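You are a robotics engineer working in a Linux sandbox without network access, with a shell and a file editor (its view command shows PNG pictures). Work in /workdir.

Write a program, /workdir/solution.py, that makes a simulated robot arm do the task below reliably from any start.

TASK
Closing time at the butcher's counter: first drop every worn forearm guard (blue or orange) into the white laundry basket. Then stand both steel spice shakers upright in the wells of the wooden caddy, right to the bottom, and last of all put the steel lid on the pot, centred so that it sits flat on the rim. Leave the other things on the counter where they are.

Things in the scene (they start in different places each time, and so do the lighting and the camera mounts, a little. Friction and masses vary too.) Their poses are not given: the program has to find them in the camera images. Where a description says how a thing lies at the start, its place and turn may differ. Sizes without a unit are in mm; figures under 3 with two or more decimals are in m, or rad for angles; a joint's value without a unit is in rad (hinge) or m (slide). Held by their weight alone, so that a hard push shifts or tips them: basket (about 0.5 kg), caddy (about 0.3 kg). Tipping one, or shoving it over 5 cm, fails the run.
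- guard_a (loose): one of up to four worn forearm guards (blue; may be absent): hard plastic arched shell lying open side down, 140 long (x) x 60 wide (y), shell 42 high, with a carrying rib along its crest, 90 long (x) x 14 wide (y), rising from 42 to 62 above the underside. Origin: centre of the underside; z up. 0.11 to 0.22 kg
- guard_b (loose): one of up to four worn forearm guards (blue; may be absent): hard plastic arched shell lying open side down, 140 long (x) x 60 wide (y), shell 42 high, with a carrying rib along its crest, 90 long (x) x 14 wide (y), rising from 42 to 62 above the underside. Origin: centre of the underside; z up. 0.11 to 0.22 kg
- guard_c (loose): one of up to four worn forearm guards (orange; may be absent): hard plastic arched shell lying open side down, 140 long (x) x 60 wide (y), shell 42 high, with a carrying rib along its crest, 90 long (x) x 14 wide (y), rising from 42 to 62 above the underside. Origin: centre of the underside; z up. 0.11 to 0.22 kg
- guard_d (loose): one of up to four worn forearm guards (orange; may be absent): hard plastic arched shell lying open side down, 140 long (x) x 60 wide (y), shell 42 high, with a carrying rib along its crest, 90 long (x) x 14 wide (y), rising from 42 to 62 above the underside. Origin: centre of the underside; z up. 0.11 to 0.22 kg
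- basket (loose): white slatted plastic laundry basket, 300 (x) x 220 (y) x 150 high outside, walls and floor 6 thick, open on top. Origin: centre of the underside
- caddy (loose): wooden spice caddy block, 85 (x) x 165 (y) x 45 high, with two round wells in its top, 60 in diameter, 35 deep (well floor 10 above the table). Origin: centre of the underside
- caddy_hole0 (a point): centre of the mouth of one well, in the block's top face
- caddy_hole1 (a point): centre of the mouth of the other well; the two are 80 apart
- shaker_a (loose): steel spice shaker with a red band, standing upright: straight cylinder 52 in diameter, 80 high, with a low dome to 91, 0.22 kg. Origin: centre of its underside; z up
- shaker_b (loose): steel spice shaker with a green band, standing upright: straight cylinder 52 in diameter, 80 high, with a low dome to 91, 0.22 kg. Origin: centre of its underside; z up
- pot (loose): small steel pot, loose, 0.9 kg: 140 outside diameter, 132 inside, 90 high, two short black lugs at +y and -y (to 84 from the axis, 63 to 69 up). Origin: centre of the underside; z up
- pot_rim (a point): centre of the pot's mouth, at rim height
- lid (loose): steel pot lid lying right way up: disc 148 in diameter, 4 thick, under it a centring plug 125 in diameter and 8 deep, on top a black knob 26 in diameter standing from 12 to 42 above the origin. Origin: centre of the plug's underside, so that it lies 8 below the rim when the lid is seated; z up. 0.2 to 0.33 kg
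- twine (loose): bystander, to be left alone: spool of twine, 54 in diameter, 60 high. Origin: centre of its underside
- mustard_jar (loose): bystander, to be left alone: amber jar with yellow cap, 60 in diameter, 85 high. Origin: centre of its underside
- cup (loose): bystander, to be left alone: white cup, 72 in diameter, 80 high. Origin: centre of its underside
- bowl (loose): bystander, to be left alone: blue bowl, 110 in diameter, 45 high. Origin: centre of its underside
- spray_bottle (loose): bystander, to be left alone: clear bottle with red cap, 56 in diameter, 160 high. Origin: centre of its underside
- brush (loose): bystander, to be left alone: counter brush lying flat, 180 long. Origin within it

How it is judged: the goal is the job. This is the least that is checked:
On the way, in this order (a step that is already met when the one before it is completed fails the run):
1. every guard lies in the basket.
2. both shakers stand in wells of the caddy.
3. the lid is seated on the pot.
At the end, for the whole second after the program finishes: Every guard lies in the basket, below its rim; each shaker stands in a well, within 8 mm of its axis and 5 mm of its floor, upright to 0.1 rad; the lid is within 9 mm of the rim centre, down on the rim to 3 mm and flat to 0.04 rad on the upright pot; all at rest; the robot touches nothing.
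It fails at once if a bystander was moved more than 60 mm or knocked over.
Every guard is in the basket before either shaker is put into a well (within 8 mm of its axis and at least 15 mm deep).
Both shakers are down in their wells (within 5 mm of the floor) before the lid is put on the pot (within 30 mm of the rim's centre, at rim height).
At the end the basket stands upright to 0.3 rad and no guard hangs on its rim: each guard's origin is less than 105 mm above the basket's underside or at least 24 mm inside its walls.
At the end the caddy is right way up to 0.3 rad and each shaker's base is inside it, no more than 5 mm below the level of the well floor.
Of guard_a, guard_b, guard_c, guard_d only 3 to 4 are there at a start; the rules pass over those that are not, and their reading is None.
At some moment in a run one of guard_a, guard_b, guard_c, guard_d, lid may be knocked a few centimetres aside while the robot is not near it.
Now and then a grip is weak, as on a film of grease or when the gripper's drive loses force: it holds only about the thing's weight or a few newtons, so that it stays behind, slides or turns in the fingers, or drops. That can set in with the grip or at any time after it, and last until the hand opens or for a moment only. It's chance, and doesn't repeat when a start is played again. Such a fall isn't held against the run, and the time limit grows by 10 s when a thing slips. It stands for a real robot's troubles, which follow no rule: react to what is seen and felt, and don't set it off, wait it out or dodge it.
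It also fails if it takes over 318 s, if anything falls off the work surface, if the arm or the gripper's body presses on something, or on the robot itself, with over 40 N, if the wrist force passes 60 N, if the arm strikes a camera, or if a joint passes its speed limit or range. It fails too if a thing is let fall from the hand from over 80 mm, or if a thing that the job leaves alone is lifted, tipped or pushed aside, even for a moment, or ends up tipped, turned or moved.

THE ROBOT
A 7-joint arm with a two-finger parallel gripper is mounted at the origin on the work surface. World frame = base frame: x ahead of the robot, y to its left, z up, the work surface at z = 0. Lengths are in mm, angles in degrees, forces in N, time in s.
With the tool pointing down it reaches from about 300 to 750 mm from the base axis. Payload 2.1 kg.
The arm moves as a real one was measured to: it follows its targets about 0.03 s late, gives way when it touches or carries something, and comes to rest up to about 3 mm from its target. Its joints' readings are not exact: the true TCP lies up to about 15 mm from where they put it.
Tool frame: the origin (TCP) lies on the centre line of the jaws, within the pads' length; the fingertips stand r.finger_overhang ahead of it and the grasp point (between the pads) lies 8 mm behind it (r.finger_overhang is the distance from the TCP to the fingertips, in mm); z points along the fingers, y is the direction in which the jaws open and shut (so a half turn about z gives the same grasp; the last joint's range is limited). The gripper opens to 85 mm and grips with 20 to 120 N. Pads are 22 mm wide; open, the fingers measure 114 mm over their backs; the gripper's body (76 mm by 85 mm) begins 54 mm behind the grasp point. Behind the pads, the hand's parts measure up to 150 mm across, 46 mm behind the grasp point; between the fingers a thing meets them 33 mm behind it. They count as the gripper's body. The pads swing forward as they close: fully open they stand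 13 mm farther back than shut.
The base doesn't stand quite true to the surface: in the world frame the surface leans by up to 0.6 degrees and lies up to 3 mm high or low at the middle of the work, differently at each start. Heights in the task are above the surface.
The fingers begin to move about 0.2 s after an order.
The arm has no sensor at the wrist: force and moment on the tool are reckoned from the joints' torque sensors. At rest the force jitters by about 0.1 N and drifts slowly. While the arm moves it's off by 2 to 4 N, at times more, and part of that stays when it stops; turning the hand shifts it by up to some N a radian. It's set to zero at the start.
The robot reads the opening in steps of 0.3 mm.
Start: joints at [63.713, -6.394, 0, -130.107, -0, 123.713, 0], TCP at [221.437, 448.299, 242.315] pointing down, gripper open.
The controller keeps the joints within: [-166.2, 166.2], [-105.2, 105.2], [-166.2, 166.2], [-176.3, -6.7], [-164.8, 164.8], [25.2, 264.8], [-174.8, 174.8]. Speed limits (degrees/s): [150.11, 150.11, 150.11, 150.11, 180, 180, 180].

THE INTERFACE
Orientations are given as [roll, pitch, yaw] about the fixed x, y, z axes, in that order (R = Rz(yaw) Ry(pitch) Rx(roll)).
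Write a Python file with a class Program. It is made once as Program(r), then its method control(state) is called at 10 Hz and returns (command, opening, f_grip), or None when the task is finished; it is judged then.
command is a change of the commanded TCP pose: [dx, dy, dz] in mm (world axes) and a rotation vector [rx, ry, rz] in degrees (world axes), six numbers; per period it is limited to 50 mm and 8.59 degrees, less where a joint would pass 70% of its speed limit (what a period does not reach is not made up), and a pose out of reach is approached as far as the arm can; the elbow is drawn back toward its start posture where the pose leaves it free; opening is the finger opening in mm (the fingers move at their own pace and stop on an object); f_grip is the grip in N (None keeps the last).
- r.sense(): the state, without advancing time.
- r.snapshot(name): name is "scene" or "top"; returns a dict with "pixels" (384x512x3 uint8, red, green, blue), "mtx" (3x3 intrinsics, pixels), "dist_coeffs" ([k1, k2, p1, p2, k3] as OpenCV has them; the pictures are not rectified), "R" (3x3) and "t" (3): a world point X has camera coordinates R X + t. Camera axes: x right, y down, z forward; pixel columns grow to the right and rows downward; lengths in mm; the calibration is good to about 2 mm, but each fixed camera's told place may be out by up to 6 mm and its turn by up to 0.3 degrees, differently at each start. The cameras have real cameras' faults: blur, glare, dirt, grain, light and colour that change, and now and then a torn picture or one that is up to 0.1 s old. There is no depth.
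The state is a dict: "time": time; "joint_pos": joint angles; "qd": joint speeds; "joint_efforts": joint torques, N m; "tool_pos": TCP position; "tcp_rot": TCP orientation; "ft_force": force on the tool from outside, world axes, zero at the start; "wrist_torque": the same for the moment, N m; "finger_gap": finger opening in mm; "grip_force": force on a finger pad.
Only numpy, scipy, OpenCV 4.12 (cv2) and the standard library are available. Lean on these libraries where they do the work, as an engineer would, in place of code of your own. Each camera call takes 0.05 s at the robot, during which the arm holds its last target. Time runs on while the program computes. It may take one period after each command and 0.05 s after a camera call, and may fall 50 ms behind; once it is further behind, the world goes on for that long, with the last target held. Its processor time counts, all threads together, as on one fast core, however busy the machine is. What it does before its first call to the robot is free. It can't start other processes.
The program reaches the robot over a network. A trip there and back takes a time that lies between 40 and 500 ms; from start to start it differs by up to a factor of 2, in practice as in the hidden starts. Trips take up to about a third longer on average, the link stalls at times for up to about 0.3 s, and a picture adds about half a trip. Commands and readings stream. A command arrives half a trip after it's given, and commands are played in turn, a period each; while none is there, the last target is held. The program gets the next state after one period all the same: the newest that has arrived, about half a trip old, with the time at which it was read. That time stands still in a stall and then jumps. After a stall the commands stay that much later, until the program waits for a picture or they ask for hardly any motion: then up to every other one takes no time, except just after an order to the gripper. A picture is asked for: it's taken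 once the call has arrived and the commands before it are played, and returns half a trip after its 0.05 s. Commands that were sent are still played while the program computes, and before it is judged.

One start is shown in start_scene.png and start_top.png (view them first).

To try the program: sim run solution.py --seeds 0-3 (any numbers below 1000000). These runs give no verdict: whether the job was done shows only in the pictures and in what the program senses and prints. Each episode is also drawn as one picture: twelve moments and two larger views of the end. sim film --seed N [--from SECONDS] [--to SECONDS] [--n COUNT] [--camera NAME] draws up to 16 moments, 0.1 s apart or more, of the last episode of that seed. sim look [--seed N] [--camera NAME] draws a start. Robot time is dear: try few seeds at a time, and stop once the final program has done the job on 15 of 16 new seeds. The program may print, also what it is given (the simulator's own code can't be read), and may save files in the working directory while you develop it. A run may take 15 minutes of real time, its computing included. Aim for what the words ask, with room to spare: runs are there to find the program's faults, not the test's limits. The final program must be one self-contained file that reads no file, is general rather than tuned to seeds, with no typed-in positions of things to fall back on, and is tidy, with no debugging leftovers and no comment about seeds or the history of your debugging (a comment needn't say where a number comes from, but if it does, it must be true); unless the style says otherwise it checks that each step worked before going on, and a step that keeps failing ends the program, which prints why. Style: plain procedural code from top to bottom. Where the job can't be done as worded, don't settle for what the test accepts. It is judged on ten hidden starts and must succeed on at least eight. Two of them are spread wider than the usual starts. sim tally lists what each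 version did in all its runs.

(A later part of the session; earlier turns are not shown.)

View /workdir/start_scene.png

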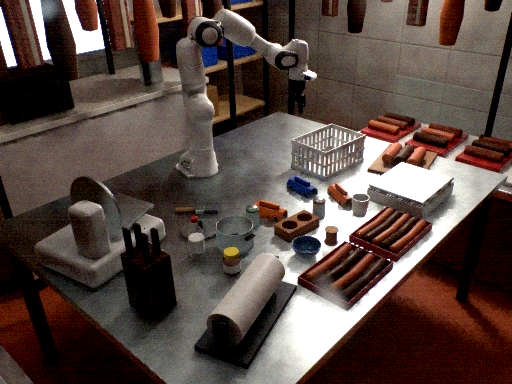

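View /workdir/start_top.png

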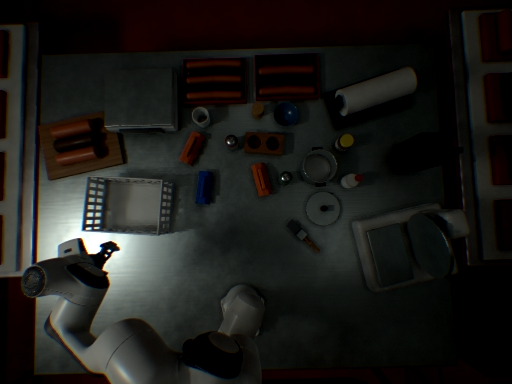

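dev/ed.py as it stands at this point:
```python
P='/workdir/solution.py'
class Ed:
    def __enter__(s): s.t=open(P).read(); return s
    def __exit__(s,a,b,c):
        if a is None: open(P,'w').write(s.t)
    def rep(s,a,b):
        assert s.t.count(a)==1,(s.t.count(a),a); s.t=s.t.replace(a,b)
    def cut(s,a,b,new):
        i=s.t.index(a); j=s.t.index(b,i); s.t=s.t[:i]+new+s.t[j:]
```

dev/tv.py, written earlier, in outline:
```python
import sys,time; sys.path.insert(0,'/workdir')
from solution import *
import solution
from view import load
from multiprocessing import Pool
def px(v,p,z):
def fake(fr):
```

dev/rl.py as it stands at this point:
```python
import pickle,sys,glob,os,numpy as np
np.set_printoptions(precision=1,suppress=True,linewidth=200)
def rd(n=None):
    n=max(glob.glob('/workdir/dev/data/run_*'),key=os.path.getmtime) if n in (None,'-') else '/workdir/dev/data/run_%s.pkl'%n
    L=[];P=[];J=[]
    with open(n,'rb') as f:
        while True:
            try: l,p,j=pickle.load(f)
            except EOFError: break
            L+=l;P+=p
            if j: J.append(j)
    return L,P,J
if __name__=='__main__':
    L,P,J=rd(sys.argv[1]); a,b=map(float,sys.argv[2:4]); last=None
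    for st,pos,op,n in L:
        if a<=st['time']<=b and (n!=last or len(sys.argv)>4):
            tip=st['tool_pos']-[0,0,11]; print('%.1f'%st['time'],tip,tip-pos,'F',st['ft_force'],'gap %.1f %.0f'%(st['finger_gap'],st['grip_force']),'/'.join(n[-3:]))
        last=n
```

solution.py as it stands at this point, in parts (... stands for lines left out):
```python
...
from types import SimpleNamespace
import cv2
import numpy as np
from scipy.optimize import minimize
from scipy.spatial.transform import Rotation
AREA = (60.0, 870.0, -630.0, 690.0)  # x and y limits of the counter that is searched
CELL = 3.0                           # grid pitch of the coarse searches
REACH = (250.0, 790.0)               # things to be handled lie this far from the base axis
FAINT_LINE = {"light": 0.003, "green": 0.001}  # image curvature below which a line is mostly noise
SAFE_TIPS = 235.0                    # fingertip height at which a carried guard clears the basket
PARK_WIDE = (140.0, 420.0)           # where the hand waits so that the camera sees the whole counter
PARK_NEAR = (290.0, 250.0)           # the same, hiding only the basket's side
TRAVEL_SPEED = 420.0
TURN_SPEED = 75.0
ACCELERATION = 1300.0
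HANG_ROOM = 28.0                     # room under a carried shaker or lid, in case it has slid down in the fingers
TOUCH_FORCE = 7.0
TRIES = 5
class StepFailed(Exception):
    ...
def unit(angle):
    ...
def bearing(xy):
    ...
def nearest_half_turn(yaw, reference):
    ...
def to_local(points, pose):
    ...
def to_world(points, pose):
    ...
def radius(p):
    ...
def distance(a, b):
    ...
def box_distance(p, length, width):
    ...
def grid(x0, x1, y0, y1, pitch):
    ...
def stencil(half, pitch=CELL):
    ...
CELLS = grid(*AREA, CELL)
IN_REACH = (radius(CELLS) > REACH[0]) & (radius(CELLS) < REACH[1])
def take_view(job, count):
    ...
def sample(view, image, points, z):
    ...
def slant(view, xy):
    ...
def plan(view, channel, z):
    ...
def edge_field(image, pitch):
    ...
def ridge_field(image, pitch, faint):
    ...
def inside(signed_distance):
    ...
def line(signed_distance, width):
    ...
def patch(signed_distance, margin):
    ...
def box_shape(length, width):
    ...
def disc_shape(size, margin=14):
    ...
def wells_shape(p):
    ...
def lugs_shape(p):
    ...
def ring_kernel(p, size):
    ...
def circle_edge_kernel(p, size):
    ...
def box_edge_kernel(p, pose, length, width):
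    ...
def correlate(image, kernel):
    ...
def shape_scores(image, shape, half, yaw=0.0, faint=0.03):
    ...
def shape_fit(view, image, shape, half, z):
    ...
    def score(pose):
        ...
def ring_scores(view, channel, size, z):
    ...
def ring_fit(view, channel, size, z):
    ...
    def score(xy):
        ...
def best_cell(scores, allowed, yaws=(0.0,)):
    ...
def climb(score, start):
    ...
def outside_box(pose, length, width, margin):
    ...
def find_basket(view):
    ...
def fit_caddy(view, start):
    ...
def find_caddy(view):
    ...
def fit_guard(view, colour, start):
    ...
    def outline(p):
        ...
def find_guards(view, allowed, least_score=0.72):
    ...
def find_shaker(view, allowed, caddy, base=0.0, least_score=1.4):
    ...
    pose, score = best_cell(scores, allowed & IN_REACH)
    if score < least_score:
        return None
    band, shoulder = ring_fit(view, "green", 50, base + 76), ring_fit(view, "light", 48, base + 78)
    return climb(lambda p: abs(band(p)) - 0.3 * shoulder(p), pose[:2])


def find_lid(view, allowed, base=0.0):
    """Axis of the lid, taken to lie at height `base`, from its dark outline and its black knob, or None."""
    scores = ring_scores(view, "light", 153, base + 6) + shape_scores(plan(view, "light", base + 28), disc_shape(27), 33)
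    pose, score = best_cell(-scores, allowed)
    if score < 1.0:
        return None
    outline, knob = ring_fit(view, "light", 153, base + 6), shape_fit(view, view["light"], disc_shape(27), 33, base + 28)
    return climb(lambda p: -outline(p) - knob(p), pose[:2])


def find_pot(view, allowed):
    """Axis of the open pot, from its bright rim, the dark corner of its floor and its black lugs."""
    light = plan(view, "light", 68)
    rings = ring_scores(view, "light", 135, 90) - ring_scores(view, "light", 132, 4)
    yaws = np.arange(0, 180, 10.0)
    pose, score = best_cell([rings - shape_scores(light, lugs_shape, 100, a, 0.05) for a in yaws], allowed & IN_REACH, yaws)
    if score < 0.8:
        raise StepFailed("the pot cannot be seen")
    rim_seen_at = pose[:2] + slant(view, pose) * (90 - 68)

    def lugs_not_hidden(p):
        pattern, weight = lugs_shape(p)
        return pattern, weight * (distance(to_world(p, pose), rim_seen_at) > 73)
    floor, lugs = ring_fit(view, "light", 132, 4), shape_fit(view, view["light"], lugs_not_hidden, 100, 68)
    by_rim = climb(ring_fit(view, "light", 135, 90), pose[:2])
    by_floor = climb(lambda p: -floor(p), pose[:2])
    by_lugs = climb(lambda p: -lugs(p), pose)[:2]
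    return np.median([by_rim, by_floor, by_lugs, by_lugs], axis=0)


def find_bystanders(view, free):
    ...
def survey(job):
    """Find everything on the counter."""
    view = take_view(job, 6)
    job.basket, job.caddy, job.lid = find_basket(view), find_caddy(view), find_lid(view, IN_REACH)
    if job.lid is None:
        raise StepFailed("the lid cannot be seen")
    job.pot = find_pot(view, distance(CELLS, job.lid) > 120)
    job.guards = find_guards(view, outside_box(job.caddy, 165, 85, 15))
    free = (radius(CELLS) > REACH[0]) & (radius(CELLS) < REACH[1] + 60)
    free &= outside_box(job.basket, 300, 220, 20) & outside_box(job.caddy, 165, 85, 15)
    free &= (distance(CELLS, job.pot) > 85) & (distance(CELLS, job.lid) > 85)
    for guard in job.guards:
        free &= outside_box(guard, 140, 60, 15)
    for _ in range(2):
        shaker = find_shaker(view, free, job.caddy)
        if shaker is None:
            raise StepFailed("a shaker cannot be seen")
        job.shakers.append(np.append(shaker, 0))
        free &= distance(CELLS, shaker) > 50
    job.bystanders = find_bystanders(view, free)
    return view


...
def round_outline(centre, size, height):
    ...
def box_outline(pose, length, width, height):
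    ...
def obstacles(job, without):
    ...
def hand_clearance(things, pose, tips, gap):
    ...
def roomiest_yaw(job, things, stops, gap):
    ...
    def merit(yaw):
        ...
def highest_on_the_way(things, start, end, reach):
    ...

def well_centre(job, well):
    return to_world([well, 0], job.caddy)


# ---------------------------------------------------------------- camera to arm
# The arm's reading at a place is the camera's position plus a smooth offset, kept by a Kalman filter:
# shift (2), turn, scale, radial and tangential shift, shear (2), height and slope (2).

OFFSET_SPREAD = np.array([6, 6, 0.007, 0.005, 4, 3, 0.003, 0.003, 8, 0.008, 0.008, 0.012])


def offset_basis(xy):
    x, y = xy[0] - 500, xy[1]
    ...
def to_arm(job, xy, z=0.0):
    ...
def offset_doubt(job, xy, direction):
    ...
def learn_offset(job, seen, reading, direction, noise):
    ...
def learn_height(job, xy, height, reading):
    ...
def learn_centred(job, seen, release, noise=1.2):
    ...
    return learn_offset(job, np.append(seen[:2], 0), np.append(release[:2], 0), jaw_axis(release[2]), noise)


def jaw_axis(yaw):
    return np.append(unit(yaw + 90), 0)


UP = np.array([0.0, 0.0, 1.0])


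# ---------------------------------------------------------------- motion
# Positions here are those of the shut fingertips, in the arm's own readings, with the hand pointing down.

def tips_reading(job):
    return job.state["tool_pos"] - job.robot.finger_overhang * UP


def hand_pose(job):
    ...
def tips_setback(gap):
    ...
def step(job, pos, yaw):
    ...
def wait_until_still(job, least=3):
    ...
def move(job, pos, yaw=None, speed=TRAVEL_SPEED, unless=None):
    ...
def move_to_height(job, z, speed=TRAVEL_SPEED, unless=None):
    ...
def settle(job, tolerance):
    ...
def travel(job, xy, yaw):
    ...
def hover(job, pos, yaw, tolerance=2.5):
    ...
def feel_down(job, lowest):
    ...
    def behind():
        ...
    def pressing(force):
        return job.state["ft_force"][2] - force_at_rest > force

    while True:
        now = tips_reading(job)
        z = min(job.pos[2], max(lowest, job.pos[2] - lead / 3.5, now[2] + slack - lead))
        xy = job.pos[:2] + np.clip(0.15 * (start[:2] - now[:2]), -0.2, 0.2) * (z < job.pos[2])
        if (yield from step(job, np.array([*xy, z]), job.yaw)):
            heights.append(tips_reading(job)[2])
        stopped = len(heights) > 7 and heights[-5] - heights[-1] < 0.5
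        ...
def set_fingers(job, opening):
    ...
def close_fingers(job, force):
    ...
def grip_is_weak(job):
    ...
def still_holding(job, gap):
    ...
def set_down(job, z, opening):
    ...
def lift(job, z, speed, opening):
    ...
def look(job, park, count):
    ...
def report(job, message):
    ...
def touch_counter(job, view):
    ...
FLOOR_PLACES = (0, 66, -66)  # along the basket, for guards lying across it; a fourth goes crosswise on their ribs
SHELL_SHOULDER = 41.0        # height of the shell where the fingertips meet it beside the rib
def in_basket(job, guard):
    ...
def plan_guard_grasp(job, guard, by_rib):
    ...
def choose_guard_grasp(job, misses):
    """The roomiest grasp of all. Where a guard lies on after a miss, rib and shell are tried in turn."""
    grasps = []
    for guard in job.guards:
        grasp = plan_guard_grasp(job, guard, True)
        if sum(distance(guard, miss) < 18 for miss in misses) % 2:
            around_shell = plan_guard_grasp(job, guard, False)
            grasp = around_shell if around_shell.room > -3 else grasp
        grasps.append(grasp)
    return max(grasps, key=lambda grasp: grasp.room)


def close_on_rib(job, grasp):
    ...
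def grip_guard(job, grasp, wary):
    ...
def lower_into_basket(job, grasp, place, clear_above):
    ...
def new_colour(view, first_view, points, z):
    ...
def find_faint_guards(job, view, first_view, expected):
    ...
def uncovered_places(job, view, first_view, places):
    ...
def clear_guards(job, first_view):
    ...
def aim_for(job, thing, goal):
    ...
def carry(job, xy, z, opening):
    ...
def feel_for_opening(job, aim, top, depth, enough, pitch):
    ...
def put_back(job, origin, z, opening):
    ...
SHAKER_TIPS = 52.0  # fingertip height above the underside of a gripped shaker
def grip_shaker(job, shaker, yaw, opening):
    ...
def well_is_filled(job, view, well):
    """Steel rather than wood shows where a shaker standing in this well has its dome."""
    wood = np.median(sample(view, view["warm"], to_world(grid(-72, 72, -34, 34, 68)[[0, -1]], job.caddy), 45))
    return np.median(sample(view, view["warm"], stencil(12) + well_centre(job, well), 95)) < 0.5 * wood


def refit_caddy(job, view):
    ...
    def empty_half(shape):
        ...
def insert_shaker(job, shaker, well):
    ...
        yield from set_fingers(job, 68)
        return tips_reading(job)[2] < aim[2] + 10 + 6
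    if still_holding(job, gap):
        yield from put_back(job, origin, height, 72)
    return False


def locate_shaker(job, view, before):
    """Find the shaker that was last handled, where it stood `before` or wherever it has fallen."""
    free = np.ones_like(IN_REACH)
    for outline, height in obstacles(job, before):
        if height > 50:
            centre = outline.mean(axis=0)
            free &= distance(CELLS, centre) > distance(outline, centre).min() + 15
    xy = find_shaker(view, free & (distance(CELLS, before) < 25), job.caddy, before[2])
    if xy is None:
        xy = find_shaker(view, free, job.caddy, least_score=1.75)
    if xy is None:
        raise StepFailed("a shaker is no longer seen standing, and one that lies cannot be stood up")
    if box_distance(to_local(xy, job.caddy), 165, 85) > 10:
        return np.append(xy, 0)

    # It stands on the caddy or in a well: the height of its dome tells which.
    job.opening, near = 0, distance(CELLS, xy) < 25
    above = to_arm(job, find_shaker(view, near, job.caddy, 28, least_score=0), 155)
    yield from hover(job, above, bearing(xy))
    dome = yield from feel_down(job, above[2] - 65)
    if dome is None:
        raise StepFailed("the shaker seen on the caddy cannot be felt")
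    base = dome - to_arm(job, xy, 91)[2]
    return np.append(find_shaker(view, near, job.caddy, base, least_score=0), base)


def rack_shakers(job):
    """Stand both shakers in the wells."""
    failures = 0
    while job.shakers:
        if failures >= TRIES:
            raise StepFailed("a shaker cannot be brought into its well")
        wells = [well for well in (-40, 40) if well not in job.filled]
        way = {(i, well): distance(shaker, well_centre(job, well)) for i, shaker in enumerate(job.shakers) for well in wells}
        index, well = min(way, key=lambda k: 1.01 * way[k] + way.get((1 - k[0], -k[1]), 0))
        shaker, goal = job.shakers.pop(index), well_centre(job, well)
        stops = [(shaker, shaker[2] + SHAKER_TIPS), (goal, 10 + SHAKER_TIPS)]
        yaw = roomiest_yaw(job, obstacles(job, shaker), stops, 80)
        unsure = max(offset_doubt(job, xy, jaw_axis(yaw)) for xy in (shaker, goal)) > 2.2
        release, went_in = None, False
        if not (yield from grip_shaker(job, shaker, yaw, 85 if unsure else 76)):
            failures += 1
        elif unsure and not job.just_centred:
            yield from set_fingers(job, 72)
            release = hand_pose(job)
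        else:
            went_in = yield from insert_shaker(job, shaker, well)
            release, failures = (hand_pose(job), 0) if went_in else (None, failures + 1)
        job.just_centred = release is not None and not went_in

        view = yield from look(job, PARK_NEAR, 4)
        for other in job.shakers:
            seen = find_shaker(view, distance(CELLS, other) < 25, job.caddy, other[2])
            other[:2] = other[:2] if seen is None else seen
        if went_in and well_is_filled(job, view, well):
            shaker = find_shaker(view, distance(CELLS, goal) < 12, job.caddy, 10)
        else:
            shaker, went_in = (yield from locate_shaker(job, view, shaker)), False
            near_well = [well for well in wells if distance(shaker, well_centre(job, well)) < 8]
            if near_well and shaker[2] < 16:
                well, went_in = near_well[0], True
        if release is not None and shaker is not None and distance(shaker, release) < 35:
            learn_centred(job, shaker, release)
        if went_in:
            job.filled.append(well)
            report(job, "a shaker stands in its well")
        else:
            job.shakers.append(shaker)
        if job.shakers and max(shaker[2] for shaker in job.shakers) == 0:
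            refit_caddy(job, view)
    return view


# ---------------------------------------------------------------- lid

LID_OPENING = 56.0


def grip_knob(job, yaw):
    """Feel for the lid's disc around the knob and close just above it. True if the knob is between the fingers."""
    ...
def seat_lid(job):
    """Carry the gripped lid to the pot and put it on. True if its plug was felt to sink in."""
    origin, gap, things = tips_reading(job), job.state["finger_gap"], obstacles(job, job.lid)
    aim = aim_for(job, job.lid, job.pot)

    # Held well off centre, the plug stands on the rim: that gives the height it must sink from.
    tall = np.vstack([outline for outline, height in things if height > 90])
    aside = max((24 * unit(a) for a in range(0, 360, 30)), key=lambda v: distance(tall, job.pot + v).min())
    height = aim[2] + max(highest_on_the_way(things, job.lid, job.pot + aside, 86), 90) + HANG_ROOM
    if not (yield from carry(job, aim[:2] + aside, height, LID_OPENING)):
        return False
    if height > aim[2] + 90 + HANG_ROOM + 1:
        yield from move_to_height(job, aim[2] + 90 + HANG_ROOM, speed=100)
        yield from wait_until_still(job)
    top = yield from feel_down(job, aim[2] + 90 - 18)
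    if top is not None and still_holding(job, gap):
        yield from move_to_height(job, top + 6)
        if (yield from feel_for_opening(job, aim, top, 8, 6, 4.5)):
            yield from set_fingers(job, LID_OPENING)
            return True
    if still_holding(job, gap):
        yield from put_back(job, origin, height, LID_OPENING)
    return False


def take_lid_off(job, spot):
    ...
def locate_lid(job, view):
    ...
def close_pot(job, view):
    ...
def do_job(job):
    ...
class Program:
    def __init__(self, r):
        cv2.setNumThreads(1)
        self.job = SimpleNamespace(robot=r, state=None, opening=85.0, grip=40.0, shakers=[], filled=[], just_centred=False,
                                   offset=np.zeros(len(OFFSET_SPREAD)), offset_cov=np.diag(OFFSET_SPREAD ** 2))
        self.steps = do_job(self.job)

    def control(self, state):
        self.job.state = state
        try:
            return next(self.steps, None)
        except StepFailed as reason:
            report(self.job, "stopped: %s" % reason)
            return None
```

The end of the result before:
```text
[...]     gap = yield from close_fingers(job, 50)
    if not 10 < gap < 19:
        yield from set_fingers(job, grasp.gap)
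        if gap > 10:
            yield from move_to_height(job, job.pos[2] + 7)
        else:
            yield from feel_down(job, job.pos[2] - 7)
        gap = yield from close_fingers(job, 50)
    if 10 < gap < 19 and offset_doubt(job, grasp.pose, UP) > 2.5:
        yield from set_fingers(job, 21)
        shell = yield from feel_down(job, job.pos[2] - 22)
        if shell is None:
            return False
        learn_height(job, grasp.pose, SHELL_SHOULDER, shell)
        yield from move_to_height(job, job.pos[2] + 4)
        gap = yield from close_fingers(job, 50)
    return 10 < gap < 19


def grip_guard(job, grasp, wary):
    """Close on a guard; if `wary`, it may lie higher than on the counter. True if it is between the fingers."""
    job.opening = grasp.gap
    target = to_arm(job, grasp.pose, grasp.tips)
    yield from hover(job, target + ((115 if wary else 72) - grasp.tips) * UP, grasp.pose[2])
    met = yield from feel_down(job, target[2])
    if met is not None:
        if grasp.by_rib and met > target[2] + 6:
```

```bash
cd /workdir/dev; python3 - <<'E'
from ed import Ed
with Ed() as e:
    e.rep('''

UP = np.array([0.0, 0.0, 1.0])
''','')
    e.rep("TRIES = 5\n","TRIES = 5                            # failures in a row after which a step is given up\nUP = np.array([0.0, 0.0, 1.0])\n")
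    e.rep("shear (2), height and slope (2).","shear (2); height, slope (2) and sag with reach.")
    e.rep("len(heights) > 7","len(heights) > 9")
    e.rep("for all the guards","") if 0 else None
    e.rep("Where a guard lies on after a miss, rib and shell are tried in turn.","On a guard that was missed where it still lies, shell and rib take turns.")
    e.cut("def find_lid","def find_pot",'''def find_lid(view, allowed, base=0.0):
    """Axis of the lid, taken to lie at height `base`, from its dark outline and its black knob, or None."""
    outlines = ring_scores(view, "light", 153, base + 6)
    knobs = shape_scores(plan(view, "light", base + 28), disc_shape(27), 33)
    pose, score = best_cell(-outlines - knobs, allowed)
    if score < (0.7 if base else 1.0):  # on the pot no shadow outlines it
        return None
    outline = ring_fit(view, "light", 153, base + 6)
    knob = shape_fit(view, view["light"], disc_shape(27), 33, base + 28)
    return climb(lambda p: -outline(p) - knob(p), pose[:2])


''')
    e.rep('''    pose, score = best_cell([rings - shape_scores(light, lugs_shape, 100, a, 0.05) for a in yaws], allowed & IN_REACH, yaws)''','''    scores = [rings - shape_scores(light, lugs_shape, 100, a, 0.05) for a in yaws]
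    pose, score = best_cell(scores, allowed & IN_REACH, yaws)''')
    e.rep("shaker = find_shaker(view, free, job.caddy)\n","shaker = find_shaker(view, free, job.caddy, least_score=1.2)\n")
    e.rep("to_world(grid(-72, 72, -34, 34, 68)[[0, -1]], job.caddy)","to_world(grid(-1, 1, -1, 1, 2) * [70, 32], job.caddy)")
    e.cut("def locate_shaker","    if xy is None:\n        raise StepFailed(\"a shaker is no",'''def locate_shaker(job, view, before, undisturbed):
    """Find the shaker that was last handled: where it stood `before`, or else wherever it has fallen."""
    free = np.ones_like(IN_REACH)
    for outline, height in obstacles(job, before):
        if height > 50:
            centre = outline.mean(axis=0)
            free &= distance(CELLS, centre) > distance(outline, centre).min() + 15
    xy = find_shaker(view, free & (distance(CELLS, before) < 25), job.caddy, before[2], 1.0 if undisturbed else 1.4)
    if xy is None:
        xy = find_shaker(view, free & ~outside_box(job.caddy, 165, 85, 0), job.caddy, least_score=1.5)
    if xy is None:
        xy = find_shaker(view, free, job.caddy, least_score=1.75)
''')
    e.t=e.t.replace("least_score=0)","least_score=-np.inf)")
    e.cut("def rack_shakers","# ---------------------------------------------------------------- lid",'''def next_shaker(job, wells):
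    """Index of the shaker to take next and its well: the pairing with the least way, the shorter one first."""
    way = {(i, well): distance(job.shakers[i], well_centre(job, well)) for i in range(len(job.shakers)) for well in wells}
    return min(way, key=lambda pair: 1.01 * way[pair] + way.get((1 - pair[0], -pair[1]), 0))


def rack_shakers(job):
    """Stand both shakers in the wells, and return the last view."""
    failures, centred = 0, False
    while job.shakers:
        if failures >= TRIES:
            raise StepFailed("a shaker cannot be brought into its well")
        wells = [well for well in (-40, 40) if well not in job.filled]
        index, well = next_shaker(job, wells)
        shaker, goal = job.shakers.pop(index), well_centre(job, well)
        stops = [(shaker, shaker[2] + SHAKER_TIPS), (goal, 10 + SHAKER_TIPS)]
        yaw = roomiest_yaw(job, obstacles(job, shaker), stops, 80)
        unsure = max(offset_doubt(job, xy, jaw_axis(yaw)) for xy in (shaker, goal)) > 2.2

        # While camera and arm are not yet matched here, only centre the shaker and look at it again.
        gripped = yield from grip_shaker(job, shaker, yaw, 85 if unsure else 76)
        centred = gripped and unsure and not centred
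        went_in = False
        if centred:
            yield from set_fingers(job, 72)
        elif gripped:
            went_in = yield from insert_shaker(job, shaker, well)
        release = hand_pose(job) if centred or went_in else None

        view = yield from look(job, PARK_NEAR, 4)
        for other in job.shakers:
            seen = find_shaker(view, distance(CELLS, other) < 25, job.caddy, other[2])
            other[:2] = other[:2] if seen is None else seen
        seen = find_shaker(view, distance(CELLS, goal) < 12, job.caddy, 10)
        if not (went_in and (seen is not None or well_is_filled(job, view, well))):
            seen = yield from locate_shaker(job, view, shaker, centred)
            well = min(wells, key=lambda w: distance(seen, well_centre(job, w)))
            went_in = distance(seen, well_centre(job, well)) < 8 and seen[2] < 16
        if release is not None and seen is not None and distance(seen, release) < 35:
            learn_centred(job, seen, release)

        if went_in:
            job.filled.append(well)
            failures = 0
            report(job, "a shaker stands in its well")
        else:
            job.shakers.append(seen)
            failures += not centred
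        if job.shakers and all(other[2] == 0 for other in job.shakers):
            refit_caddy(job, view)
    return view


''')
    e.rep('''    if not (yield from carry(job, aim[:2] + aside, height, LID_OPENING)):
        return False
''','''    under_lug = 162 - distance(job.lid, job.pot)  # a lid that lies close to the pot is first drawn clear of its lugs
    if under_lug > 0:
        away = job.pos[:2] + under_lug * unit(bearing(job.lid[:2] - job.pot))
        if not (yield from carry(job, away, origin[2] + 20, LID_OPENING)):
            return False
    if not (yield from carry(job, aim[:2] + aside, height, LID_OPENING, origin[2])):
        return False
''')
    e.rep("aim[:2] + aside, height, LID_OPENING, origin[2])","aim[:2] + aside, height, LID_OPENING)")
    e.cut("        self.job = SimpleNamespace","        self.steps",'''        self.job = SimpleNamespace(robot=r, state=None, opening=85.0, grip=40.0, shakers=[], filled=[],
                                   offset=np.zeros(len(OFFSET_SPREAD)), offset_cov=np.diag(OFFSET_SPREAD ** 2))
''')
    e.rep("    way = {(i, well): distance(job.shakers[i], well_centre(job, well)) for i in range(len(job.shakers)) for well in wells}","    way = {(i, w): distance(shaker, well_centre(job, w)) for i, shaker in enumerate(job.shakers) for w in wells}")
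E
cat > z11.py <<'E'
from tv import *
from rl import rd
import glob,re,solution
def one(n):
    L,P,J=rd(n); j=SimpleNamespace(**J[-1]); out=[]
    def lid(v,al,base): return best_cell(-ring_scores(v,'light',153,base+6)-shape_scores(plan(v,'light',base+28),disc_shape(27),33),al)[1]
    v=take_view(fake(P[-1][1]),4); v0=take_view(fake(P[0][1]),4); near=distance(CELLS,j.pot)<70
    p0=find_pot(v0,IN_REACH)
    s='%s lid on pot %.2f  open pot %.2f lid on counter %.2f'%(n,lid(v,near,84),lid(v0,near,84),lid(v0,IN_REACH,0))
    for w in (-40,40):
        al=distance(CELLS,well_centre(j,w))<12
        sc=[max([t for t in np.arange(0,2.6,.2) if find_shaker(x,al,j.caddy,10,t) is not None],default=-1) for x in (v,v0)]
        s+='  well %.1f/%.1f %d%d'%(*sc,well_is_filled(j,v,w),well_is_filled(j,v0,w))
    return s+' lid-pot %.0f'%distance(find_lid(v0,IN_REACH),p0)
print(*Pool(4).map(one,['22664926','22664884','22665119','22664765','22853159','22853271','22853022','22853146','22957728','22964602','22984350','23086521']),sep='\n')
E
python3 z11.py; cd ..; python3 -m pyflakes solution.py; awk 'length>120' solution.py
```

```text
22664926 lid on pot 1.52  open pot 0.53 lid on counter 1.69  well 2.0/0.0 10  well 2.0/0.0 10 lid-pot 240
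22664884 lid on pot 1.63  open pot 0.53 lid on counter 1.71  well 2.0/0.2 10  well 2.2/0.8 10 lid-pot 214
22665119 lid on pot 1.39  open pot 0.55 lid on counter 1.73  well 2.0/0.6 10  well 2.0/0.6 10 lid-pot 250
22664765 lid on pot 1.48  open pot 0.49 lid on counter 1.72  well 2.0/0.6 10  well 1.8/-1.0 10 lid-pot 217
22853159 lid on pot 1.19  open pot 0.44 lid on counter 1.72  well 1.6/0.0 10  well 2.0/0.0 10 lid-pot 290
22853271 lid on pot 1.40  open pot 0.63 lid on counter 1.64  well 2.0/0.6 10  well 2.4/0.4 10 lid-pot 181
22853022 lid on pot 1.47  open pot 0.51 lid on counter 1.68  well 1.8/1.0 10  well 2.0/1.0 10 lid-pot 232
22853146 lid on pot 1.48  open pot 0.60 lid on counter 1.69  well 2.0/0.2 10  well 1.6/0.4 10 lid-pot 210
22957728 lid on pot 1.71  open pot 0.65 lid on counter 1.74  well 1.8/0.6 10  well 1.8/0.6 10 lid-pot 226
22964602 lid on pot 1.55  open pot 0.60 lid on counter 1.67  well 1.6/1.0 10  well 2.0/1.0 10 lid-pot 177
22984350 lid on pot 1.60  open pot 0.68 lid on counter 1.81  well 2.0/0.8 11  well 1.6/1.0 11 lid-pot 208
23086521 lid on pot 1.33  open pot 0.54 lid on counter 1.69  well 2.0/0.0 10  well 1.8/0.0 10 lid-pot 219
```

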